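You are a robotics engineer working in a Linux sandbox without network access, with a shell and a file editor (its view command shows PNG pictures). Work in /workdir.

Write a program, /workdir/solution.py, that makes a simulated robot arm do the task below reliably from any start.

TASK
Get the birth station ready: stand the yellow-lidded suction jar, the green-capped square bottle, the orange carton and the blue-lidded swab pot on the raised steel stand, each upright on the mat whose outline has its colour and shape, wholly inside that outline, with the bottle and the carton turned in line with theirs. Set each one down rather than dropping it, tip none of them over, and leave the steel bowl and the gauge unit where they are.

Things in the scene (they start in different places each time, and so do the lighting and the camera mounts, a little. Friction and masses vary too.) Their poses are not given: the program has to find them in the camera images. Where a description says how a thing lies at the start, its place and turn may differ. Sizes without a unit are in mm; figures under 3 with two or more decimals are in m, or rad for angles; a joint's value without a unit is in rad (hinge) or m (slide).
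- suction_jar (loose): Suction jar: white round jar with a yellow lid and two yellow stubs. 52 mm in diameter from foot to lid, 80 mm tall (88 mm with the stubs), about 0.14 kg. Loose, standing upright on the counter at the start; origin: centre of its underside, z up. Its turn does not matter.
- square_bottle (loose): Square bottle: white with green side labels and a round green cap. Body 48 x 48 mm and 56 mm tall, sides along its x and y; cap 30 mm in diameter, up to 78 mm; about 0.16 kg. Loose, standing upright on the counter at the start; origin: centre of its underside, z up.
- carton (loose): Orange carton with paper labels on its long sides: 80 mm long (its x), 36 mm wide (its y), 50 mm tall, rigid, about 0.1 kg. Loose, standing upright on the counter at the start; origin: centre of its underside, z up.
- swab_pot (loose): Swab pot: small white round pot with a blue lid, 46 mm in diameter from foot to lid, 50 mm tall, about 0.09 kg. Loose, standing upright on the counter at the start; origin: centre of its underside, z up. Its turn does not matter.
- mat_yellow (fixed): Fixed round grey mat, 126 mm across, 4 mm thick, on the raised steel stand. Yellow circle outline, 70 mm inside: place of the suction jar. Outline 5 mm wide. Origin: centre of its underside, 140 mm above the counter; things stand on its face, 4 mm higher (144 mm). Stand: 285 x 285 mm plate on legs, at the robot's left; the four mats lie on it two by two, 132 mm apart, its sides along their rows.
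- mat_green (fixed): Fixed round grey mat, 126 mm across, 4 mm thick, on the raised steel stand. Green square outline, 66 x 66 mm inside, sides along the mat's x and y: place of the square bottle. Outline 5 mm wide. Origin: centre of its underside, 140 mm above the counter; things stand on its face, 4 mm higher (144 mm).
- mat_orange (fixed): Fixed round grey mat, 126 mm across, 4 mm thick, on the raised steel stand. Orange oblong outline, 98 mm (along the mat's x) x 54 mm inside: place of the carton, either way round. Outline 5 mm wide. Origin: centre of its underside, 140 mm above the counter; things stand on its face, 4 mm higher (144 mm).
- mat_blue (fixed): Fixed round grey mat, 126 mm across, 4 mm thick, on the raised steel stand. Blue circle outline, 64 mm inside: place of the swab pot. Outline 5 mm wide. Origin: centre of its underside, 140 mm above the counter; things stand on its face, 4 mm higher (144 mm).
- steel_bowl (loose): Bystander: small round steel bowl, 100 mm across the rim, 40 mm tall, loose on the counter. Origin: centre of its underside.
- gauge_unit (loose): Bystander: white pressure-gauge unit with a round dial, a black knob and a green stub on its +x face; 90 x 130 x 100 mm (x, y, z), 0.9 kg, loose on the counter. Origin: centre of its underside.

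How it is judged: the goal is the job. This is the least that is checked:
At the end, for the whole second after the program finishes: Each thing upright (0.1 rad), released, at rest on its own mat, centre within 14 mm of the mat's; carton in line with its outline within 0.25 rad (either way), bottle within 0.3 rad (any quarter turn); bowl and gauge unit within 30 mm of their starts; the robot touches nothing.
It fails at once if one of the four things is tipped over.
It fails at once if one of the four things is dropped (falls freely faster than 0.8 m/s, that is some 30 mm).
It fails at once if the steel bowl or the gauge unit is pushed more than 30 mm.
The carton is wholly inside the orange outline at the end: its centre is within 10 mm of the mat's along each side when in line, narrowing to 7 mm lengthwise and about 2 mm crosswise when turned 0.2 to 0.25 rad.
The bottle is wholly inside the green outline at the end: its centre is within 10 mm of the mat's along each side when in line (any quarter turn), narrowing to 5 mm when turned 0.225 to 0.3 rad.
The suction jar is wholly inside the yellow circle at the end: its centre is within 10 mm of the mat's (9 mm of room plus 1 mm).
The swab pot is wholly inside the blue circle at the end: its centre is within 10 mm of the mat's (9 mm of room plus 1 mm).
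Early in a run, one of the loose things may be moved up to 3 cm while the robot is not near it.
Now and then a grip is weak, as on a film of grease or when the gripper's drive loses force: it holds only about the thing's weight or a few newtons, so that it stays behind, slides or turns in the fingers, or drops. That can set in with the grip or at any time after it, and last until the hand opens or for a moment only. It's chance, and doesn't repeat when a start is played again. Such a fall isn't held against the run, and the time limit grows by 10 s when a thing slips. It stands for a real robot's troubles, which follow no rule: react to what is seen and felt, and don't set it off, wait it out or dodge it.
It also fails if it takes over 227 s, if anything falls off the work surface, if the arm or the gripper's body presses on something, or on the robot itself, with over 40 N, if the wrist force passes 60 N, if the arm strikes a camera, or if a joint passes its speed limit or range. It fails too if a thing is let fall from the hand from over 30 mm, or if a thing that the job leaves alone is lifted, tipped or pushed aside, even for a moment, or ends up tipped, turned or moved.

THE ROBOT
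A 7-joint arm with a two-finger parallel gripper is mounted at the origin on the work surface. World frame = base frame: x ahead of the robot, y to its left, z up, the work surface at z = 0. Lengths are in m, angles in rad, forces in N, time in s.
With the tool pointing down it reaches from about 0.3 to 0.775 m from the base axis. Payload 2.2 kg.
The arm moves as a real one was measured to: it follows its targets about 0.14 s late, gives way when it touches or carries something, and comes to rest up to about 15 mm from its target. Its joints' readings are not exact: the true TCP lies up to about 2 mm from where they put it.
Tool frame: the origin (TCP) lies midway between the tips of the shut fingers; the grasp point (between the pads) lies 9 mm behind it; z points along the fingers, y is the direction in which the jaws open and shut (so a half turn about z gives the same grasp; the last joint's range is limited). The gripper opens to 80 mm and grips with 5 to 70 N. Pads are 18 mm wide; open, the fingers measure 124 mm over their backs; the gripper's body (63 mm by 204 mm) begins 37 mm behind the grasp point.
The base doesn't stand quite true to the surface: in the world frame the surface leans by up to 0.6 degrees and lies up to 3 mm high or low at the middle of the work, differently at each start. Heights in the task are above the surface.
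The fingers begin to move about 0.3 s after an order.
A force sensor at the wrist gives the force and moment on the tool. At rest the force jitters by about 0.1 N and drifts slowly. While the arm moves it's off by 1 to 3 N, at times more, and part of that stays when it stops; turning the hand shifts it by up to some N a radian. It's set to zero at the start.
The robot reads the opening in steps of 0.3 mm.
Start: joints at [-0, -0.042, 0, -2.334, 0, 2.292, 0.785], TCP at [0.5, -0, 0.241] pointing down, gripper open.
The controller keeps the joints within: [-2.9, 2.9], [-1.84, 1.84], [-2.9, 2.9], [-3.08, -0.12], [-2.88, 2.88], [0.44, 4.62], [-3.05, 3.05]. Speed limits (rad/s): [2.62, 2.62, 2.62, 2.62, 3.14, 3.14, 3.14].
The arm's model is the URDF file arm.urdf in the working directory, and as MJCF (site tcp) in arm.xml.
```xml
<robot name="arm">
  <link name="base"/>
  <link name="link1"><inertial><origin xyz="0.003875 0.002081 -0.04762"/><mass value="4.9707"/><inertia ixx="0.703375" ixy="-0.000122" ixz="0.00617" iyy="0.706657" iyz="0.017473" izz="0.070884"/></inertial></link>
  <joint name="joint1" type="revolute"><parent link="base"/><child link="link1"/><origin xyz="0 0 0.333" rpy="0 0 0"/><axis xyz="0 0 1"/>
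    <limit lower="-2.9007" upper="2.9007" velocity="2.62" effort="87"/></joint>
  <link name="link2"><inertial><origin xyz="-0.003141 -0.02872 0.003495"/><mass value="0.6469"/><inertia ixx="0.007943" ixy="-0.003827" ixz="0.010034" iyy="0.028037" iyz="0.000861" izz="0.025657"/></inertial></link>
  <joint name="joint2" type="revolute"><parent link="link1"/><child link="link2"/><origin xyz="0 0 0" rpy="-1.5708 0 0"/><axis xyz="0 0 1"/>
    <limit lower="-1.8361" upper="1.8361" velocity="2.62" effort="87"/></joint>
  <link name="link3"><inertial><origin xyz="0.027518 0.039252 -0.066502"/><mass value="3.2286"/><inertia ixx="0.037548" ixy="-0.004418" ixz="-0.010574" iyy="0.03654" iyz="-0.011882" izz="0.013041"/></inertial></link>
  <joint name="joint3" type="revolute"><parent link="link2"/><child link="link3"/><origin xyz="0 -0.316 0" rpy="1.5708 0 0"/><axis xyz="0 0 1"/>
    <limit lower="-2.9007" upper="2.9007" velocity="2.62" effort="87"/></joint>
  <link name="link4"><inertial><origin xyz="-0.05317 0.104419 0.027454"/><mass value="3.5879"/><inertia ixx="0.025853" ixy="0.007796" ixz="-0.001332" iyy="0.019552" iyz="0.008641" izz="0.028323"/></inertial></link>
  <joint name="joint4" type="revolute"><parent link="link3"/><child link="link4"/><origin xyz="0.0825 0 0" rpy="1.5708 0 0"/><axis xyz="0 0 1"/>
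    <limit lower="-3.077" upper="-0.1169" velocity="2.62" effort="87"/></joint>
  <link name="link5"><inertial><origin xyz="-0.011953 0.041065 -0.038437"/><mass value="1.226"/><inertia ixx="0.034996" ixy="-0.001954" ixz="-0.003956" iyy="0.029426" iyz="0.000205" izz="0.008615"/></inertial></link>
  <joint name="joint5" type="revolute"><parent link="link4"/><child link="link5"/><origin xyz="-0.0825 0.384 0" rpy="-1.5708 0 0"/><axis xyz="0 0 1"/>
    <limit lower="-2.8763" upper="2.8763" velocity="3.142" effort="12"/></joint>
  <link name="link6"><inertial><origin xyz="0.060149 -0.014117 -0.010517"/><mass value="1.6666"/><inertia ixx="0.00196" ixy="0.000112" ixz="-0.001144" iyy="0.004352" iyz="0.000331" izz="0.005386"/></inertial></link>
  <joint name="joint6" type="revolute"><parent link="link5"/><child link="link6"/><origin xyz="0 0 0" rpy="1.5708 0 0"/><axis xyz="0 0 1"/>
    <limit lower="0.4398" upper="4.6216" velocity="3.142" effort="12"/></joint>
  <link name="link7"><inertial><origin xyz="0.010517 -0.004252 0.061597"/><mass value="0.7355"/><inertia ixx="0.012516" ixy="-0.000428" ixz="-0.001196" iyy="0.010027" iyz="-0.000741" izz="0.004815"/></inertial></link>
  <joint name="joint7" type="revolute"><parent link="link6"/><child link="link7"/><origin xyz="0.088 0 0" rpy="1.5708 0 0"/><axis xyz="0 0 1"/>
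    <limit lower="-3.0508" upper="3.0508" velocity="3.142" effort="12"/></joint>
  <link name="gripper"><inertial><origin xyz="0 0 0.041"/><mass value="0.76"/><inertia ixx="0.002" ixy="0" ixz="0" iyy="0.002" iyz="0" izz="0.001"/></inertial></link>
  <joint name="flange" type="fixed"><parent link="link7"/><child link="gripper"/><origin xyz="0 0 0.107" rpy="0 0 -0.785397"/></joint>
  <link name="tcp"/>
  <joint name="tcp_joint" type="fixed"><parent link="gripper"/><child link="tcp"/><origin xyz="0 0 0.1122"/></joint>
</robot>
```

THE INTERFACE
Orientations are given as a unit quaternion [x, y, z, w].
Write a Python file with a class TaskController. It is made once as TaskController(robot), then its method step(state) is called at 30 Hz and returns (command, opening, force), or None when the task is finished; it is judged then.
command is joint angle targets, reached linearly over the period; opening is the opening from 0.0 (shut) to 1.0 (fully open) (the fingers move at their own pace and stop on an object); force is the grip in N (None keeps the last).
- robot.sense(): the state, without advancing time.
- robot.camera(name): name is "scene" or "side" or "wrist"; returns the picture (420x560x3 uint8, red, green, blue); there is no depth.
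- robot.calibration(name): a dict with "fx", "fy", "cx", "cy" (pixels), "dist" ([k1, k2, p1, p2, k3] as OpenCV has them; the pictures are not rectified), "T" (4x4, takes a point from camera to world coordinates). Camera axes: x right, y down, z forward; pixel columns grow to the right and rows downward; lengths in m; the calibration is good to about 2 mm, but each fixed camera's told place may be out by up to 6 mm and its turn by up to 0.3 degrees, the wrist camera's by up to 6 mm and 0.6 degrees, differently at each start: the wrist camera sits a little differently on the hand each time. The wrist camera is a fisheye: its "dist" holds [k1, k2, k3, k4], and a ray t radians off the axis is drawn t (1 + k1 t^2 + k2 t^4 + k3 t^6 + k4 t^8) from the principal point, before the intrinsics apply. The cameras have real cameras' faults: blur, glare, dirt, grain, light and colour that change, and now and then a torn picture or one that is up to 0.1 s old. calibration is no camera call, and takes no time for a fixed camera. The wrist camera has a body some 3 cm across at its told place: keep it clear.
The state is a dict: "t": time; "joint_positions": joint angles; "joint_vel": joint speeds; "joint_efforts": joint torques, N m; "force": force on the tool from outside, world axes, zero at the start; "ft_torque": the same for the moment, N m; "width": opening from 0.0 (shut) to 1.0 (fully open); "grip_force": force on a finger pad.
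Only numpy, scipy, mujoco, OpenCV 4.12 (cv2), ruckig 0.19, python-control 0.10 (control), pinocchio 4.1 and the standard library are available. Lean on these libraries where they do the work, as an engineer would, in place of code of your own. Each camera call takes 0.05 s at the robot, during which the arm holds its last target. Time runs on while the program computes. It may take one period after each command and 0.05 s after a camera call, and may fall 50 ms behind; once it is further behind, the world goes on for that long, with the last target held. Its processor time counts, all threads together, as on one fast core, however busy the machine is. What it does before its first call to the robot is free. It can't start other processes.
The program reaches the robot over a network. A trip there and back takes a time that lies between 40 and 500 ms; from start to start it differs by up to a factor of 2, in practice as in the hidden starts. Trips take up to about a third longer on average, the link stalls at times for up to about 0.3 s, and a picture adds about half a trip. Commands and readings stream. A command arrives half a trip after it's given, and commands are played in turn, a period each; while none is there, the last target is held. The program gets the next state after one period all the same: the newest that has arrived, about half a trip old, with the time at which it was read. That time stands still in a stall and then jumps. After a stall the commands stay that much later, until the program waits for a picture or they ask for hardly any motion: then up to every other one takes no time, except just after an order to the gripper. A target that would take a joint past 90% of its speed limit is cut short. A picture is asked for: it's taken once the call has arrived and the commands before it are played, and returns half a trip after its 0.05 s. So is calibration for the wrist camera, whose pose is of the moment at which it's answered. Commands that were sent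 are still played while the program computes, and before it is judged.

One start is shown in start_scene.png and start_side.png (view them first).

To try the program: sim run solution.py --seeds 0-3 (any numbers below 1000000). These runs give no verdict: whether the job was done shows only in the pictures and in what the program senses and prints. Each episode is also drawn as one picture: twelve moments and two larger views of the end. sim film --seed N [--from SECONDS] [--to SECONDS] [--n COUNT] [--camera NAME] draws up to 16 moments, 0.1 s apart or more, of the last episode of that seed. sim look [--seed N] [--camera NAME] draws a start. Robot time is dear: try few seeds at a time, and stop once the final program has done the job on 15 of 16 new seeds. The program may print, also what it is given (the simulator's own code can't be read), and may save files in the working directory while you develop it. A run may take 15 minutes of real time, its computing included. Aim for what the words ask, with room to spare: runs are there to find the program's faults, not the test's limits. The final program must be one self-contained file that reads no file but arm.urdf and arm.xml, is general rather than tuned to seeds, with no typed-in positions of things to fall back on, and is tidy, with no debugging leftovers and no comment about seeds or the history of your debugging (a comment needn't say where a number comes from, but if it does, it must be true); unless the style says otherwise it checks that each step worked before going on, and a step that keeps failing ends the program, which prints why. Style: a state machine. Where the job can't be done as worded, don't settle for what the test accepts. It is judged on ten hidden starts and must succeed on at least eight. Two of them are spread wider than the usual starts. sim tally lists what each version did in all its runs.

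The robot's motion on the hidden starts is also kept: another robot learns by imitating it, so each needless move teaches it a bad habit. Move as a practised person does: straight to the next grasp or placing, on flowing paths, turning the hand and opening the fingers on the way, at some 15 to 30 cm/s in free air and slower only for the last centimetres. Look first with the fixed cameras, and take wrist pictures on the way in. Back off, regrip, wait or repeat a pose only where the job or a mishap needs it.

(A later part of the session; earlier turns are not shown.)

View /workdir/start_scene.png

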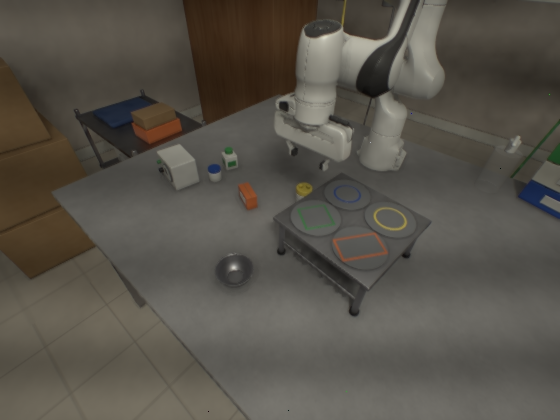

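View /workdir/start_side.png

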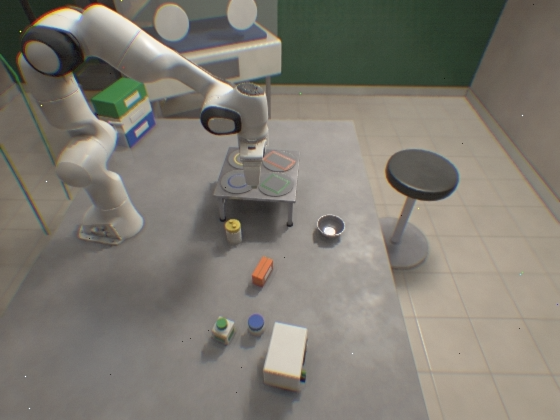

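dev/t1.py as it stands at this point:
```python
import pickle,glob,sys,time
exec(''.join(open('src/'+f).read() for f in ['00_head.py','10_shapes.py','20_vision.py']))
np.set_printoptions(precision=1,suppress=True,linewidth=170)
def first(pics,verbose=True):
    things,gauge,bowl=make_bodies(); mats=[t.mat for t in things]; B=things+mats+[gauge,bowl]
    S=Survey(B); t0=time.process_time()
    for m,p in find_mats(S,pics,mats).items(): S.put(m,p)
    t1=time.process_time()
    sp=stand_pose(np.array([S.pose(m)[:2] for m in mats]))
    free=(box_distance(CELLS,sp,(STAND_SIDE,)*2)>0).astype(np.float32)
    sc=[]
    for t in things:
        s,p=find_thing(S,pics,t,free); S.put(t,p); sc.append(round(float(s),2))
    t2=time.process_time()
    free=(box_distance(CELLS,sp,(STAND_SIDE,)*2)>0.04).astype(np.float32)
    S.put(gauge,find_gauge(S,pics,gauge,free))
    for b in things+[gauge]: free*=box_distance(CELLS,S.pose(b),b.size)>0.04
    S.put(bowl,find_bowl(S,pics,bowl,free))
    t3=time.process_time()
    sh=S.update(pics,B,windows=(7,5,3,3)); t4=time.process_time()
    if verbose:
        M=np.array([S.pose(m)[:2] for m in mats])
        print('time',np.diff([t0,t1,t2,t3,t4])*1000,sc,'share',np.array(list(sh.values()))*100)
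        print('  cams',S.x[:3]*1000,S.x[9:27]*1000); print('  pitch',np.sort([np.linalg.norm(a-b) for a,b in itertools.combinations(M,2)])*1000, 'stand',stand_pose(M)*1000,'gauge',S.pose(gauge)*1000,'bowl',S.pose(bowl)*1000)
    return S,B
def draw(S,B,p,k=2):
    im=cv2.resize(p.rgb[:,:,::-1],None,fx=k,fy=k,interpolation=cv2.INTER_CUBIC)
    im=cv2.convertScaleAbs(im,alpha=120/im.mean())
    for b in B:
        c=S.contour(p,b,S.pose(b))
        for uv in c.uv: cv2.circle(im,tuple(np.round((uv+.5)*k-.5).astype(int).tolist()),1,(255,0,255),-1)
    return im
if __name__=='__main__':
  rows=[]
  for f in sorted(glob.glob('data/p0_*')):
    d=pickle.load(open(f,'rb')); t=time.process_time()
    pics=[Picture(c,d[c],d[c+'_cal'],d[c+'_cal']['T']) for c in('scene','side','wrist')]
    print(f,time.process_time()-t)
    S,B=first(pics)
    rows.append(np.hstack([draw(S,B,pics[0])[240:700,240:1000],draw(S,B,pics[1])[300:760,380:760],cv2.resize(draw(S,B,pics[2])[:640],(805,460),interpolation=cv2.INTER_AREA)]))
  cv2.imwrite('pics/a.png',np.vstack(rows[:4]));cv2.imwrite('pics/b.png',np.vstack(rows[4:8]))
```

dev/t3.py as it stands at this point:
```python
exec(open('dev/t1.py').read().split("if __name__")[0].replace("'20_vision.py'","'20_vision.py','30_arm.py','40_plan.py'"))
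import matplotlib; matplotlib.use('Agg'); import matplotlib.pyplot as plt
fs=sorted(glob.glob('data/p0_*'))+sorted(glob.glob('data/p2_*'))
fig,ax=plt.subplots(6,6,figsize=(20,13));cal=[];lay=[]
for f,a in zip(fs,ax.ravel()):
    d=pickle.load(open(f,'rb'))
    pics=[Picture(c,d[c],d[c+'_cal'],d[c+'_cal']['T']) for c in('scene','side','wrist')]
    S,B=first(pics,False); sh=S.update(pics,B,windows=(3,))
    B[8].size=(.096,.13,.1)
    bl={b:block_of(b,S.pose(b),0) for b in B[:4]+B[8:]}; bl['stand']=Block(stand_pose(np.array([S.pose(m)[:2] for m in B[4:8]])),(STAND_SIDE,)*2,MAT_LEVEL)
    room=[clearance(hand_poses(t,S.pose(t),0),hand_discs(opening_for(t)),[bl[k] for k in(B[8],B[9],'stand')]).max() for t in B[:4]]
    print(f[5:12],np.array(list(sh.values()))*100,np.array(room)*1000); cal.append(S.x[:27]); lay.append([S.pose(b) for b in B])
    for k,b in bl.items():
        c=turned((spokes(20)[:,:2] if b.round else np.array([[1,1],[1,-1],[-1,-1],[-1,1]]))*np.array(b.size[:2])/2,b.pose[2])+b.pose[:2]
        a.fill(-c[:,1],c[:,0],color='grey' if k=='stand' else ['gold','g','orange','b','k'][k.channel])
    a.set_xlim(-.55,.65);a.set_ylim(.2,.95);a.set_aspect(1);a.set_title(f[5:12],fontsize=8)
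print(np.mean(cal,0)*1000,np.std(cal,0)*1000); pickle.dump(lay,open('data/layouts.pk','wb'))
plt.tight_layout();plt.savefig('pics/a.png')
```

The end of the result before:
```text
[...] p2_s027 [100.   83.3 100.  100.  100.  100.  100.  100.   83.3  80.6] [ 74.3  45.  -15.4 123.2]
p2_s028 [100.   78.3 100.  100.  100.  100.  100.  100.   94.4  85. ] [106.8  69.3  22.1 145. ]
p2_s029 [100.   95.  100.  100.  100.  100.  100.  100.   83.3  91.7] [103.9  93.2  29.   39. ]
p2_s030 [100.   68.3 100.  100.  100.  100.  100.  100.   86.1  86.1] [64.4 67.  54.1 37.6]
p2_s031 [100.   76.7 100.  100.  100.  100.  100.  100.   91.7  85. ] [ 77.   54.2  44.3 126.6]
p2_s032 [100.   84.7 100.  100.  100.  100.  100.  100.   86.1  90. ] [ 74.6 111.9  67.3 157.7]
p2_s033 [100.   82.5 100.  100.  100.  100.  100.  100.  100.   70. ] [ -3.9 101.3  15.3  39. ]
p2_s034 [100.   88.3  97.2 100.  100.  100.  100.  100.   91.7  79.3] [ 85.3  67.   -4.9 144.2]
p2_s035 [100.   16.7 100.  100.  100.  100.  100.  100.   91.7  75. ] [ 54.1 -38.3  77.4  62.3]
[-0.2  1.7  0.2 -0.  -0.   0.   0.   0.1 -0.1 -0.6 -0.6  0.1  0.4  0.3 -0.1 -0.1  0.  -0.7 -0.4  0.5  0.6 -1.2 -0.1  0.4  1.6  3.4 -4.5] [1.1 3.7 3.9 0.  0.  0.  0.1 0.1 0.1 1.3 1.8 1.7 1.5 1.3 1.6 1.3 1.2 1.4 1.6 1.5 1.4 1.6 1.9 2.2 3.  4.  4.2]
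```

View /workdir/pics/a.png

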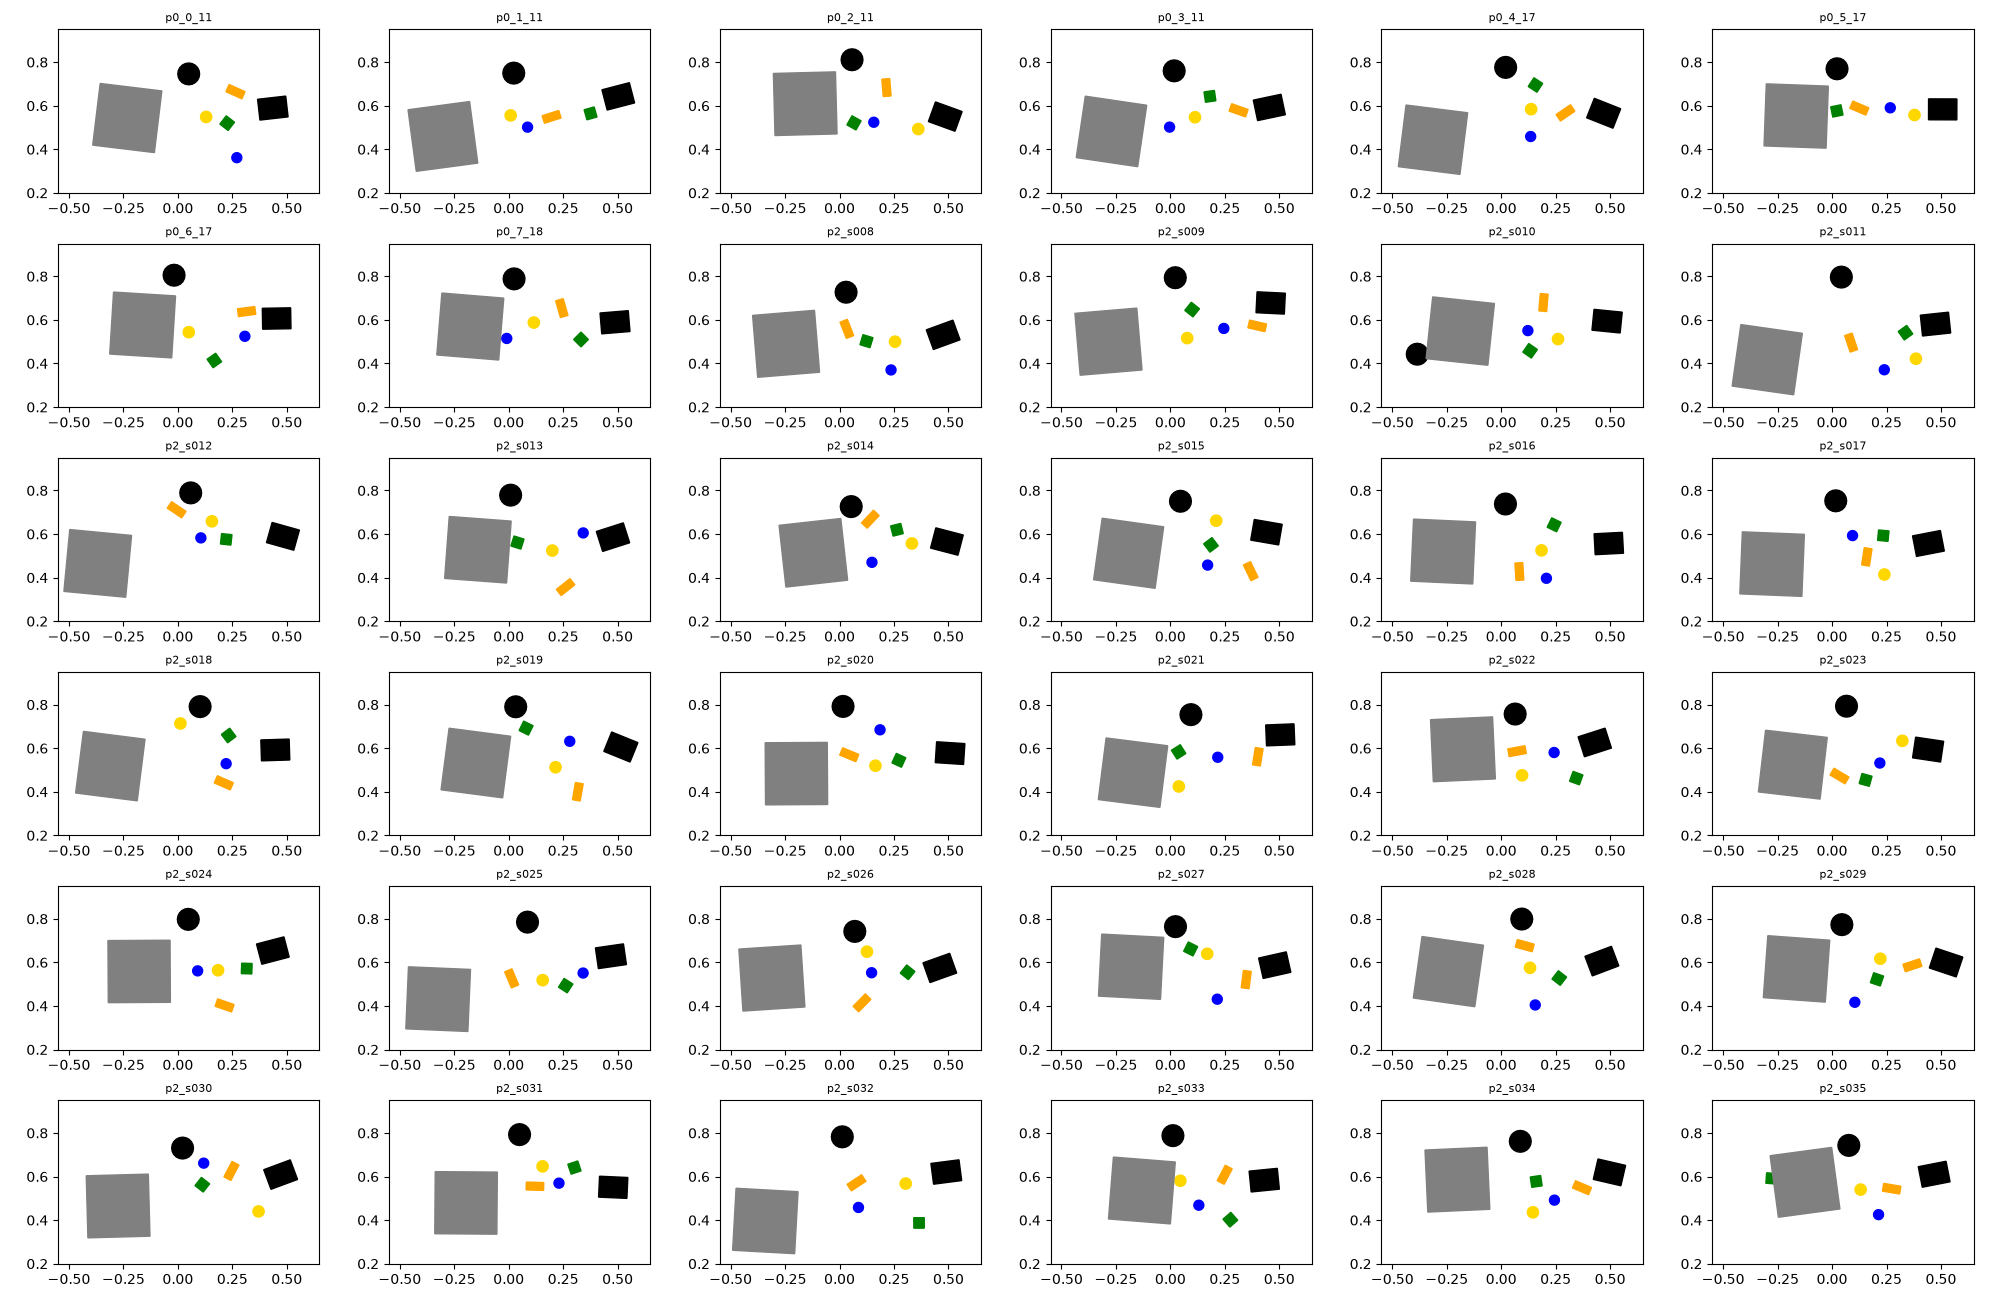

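```bash
cd /workdir; python - <<'E'
import pickle,cv2,numpy as np
rows=[]
for f in ['s035','s010','s013','s019']:
    d=pickle.load(open('data/p2_%s.pkl'%f,'rb')); rows.append(np.hstack([d[c] for c in('scene','side','wrist')])[:,:,::-1])
cv2.imwrite('pics/a.png',np.vstack(rows))
E
```

View /workdir/pics/a.png

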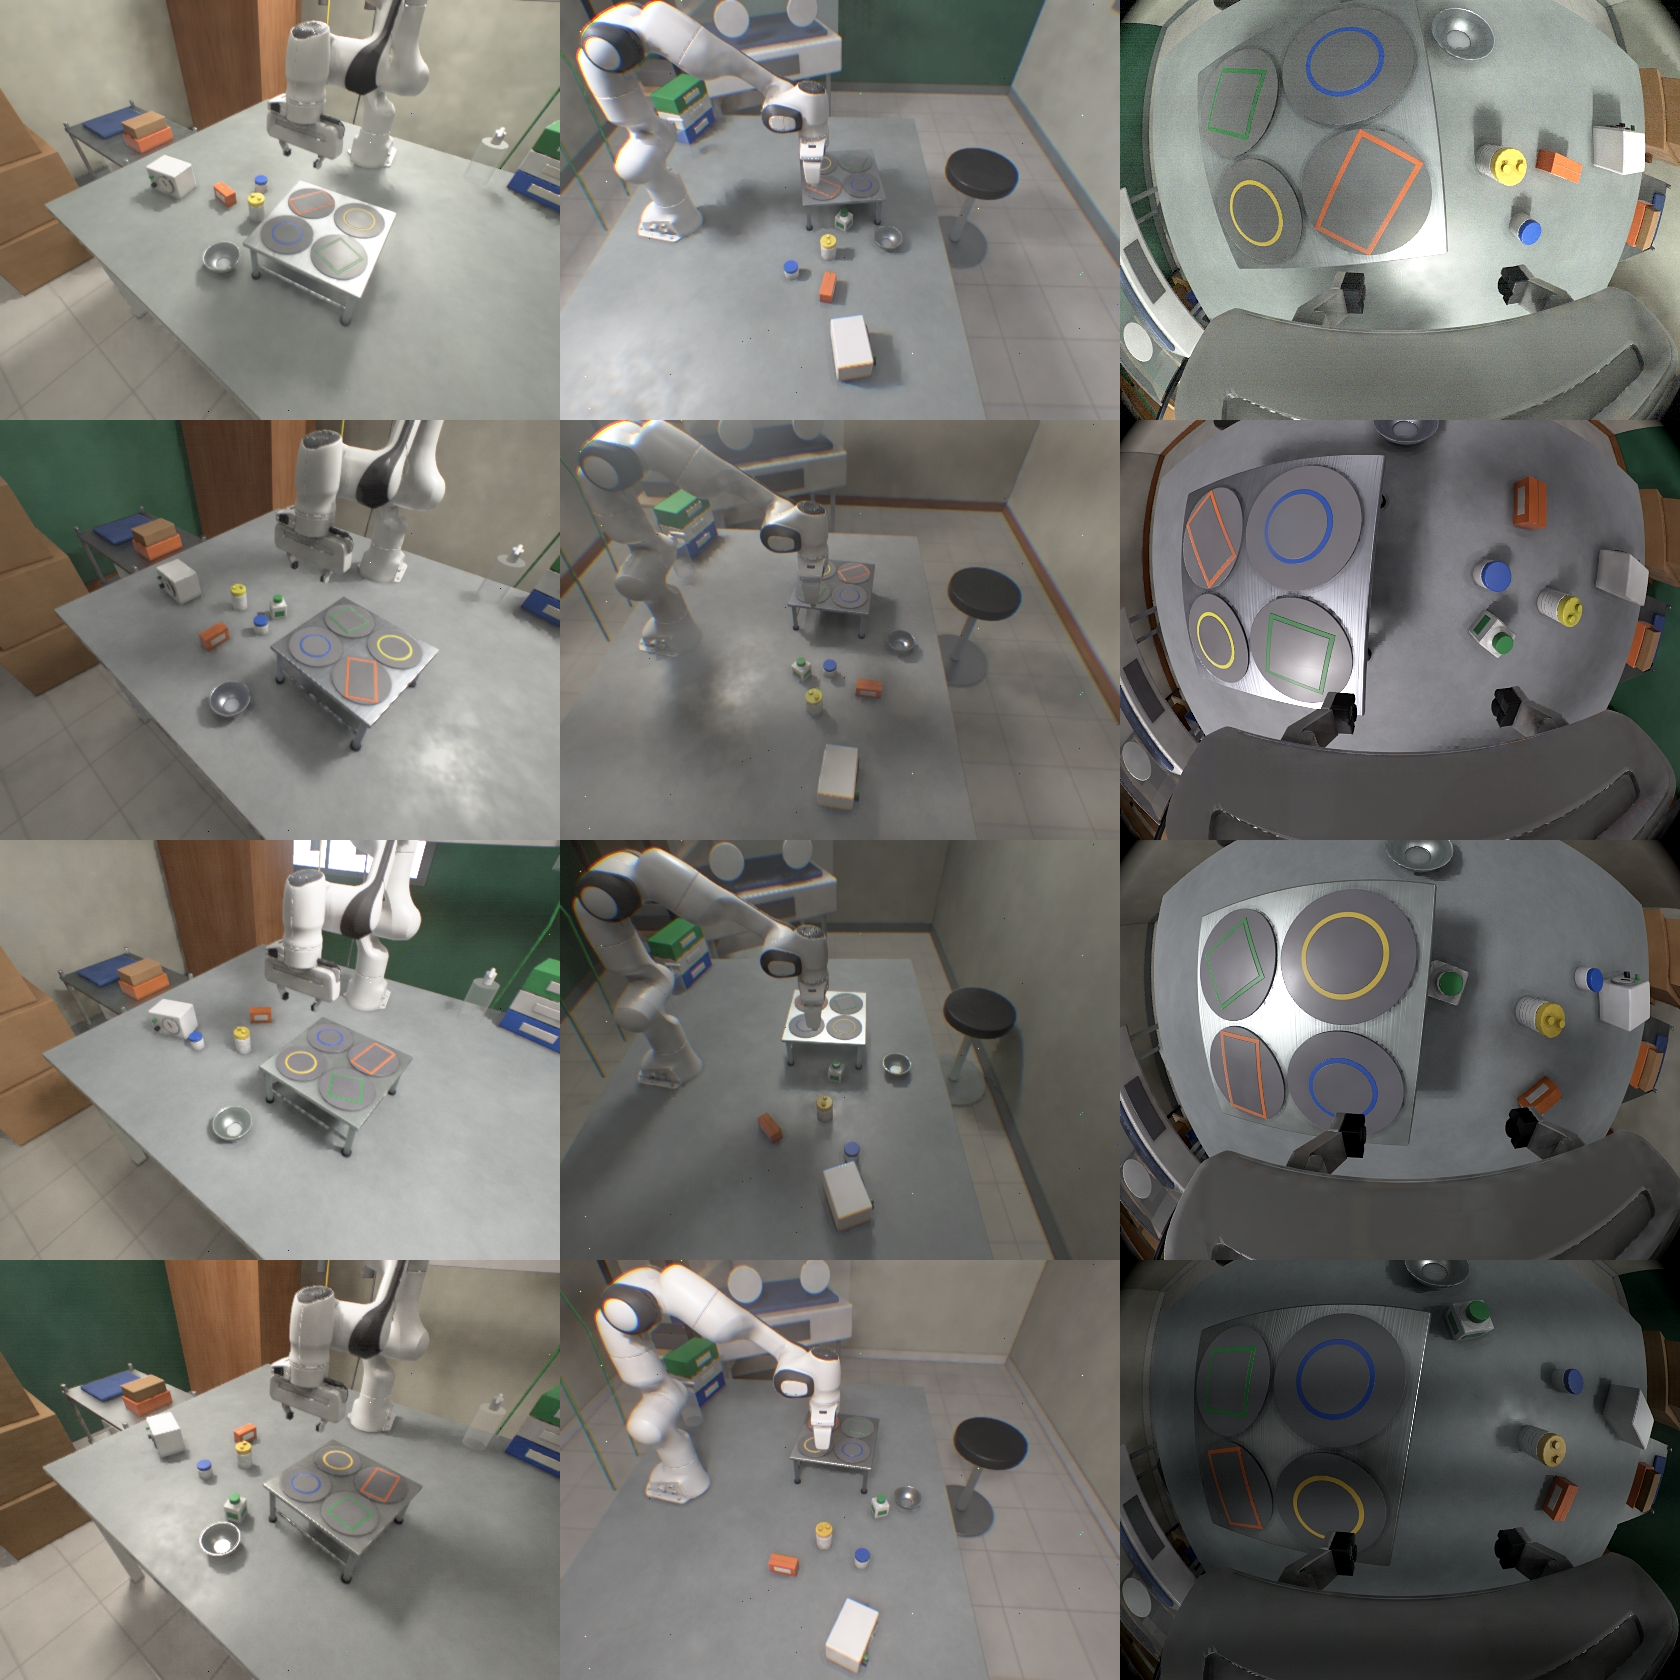

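```bash
cd /workdir; cat > dev/t4.py <<'E'
exec(open('dev/t1.py').read().split("if __name__")[0].replace("'20_vision.py'","'20_vision.py','30_arm.py','40_plan.py'"))
d=pickle.load(open('data/r_4715.pkl','rb'))
things,gauge,bowl=make_bodies(); mats=[t.mat for t in things]; S=Survey(things+[gauge,bowl]+mats); S.x=d['x']
sp=stand_pose(np.array([S.pose(m)[:2] for m in mats])); F=frame((sp[0],sp[1],0),UP*sp[2])
out=[]
arm=Arm()
for i,box_ in((3,(0,60,210,330)),(9,(0,0,300,320)),(0,(260,160,450,330)),(0,(260,0,450,190)),(1,(180,40,330,240)),(15,(300,0,480,190))):
    r=d['pics'][i]; p=Picture(r['cam'],r['rgb'],r['cal'],r['T']); C=np.linalg.inv(S.camera_pose(p))
    k=620/(box_[3]-box_[1]); im=cv2.resize(r['rgb'][box_[1]:box_[3],box_[0]:box_[2],::-1],None,fx=k,fy=k,interpolation=cv2.INTER_CUBIC)
    def line(P,col,F=F):
        P=np.concatenate([np.linspace(a,b,12) for a,b in zip(P[:-1],P[1:])]); uv,ok=p.project(apply(C@F,np.array(P,float)))
        for q in uv: cv2.circle(im,tuple((((q+.5)-box_[:2])*k).astype(int).tolist()),1,col,-1)
    h=.1425; sq=np.array([[1,1],[1,-1],[-1,-1],[-1,1],[1,1]])
    line(np.c_[sq*h,[.14]*5],(0,0,255)); line(np.c_[sq*h,[.128]*5],(0,255,0))
    for c in sq[:4]: line([[*(c*.125),0],[*(c*.125),.128]],(255,0,0))
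    for x in(-.125,.125): line([[x,-.125,.05],[x,.125,.05]],(0,255,255))
    if r['cam']!='wrist':
        T=np.linalg.inv(S.counter())@arm.tool(r['sensed']['joint_positions'])
        for z in(-.046,-.112): line(np.c_[sq*(.0315,.102),[z]*5],(255,0,255),T)
        for z in(-.112,-.16): line(np.r_[spokes(12),spokes(12)[:1]]*.047+UP*z,(255,255,0),T)
    out.append(im)
a=np.hstack(out[:3]);b=np.hstack(out[3:]);w=min(a.shape[1],b.shape[1]);cv2.imwrite('pics/a.png',np.vstack([a[:,:w],b[:,:w]]))
E
python dev/t4.py
```

View /workdir/pics/a.png

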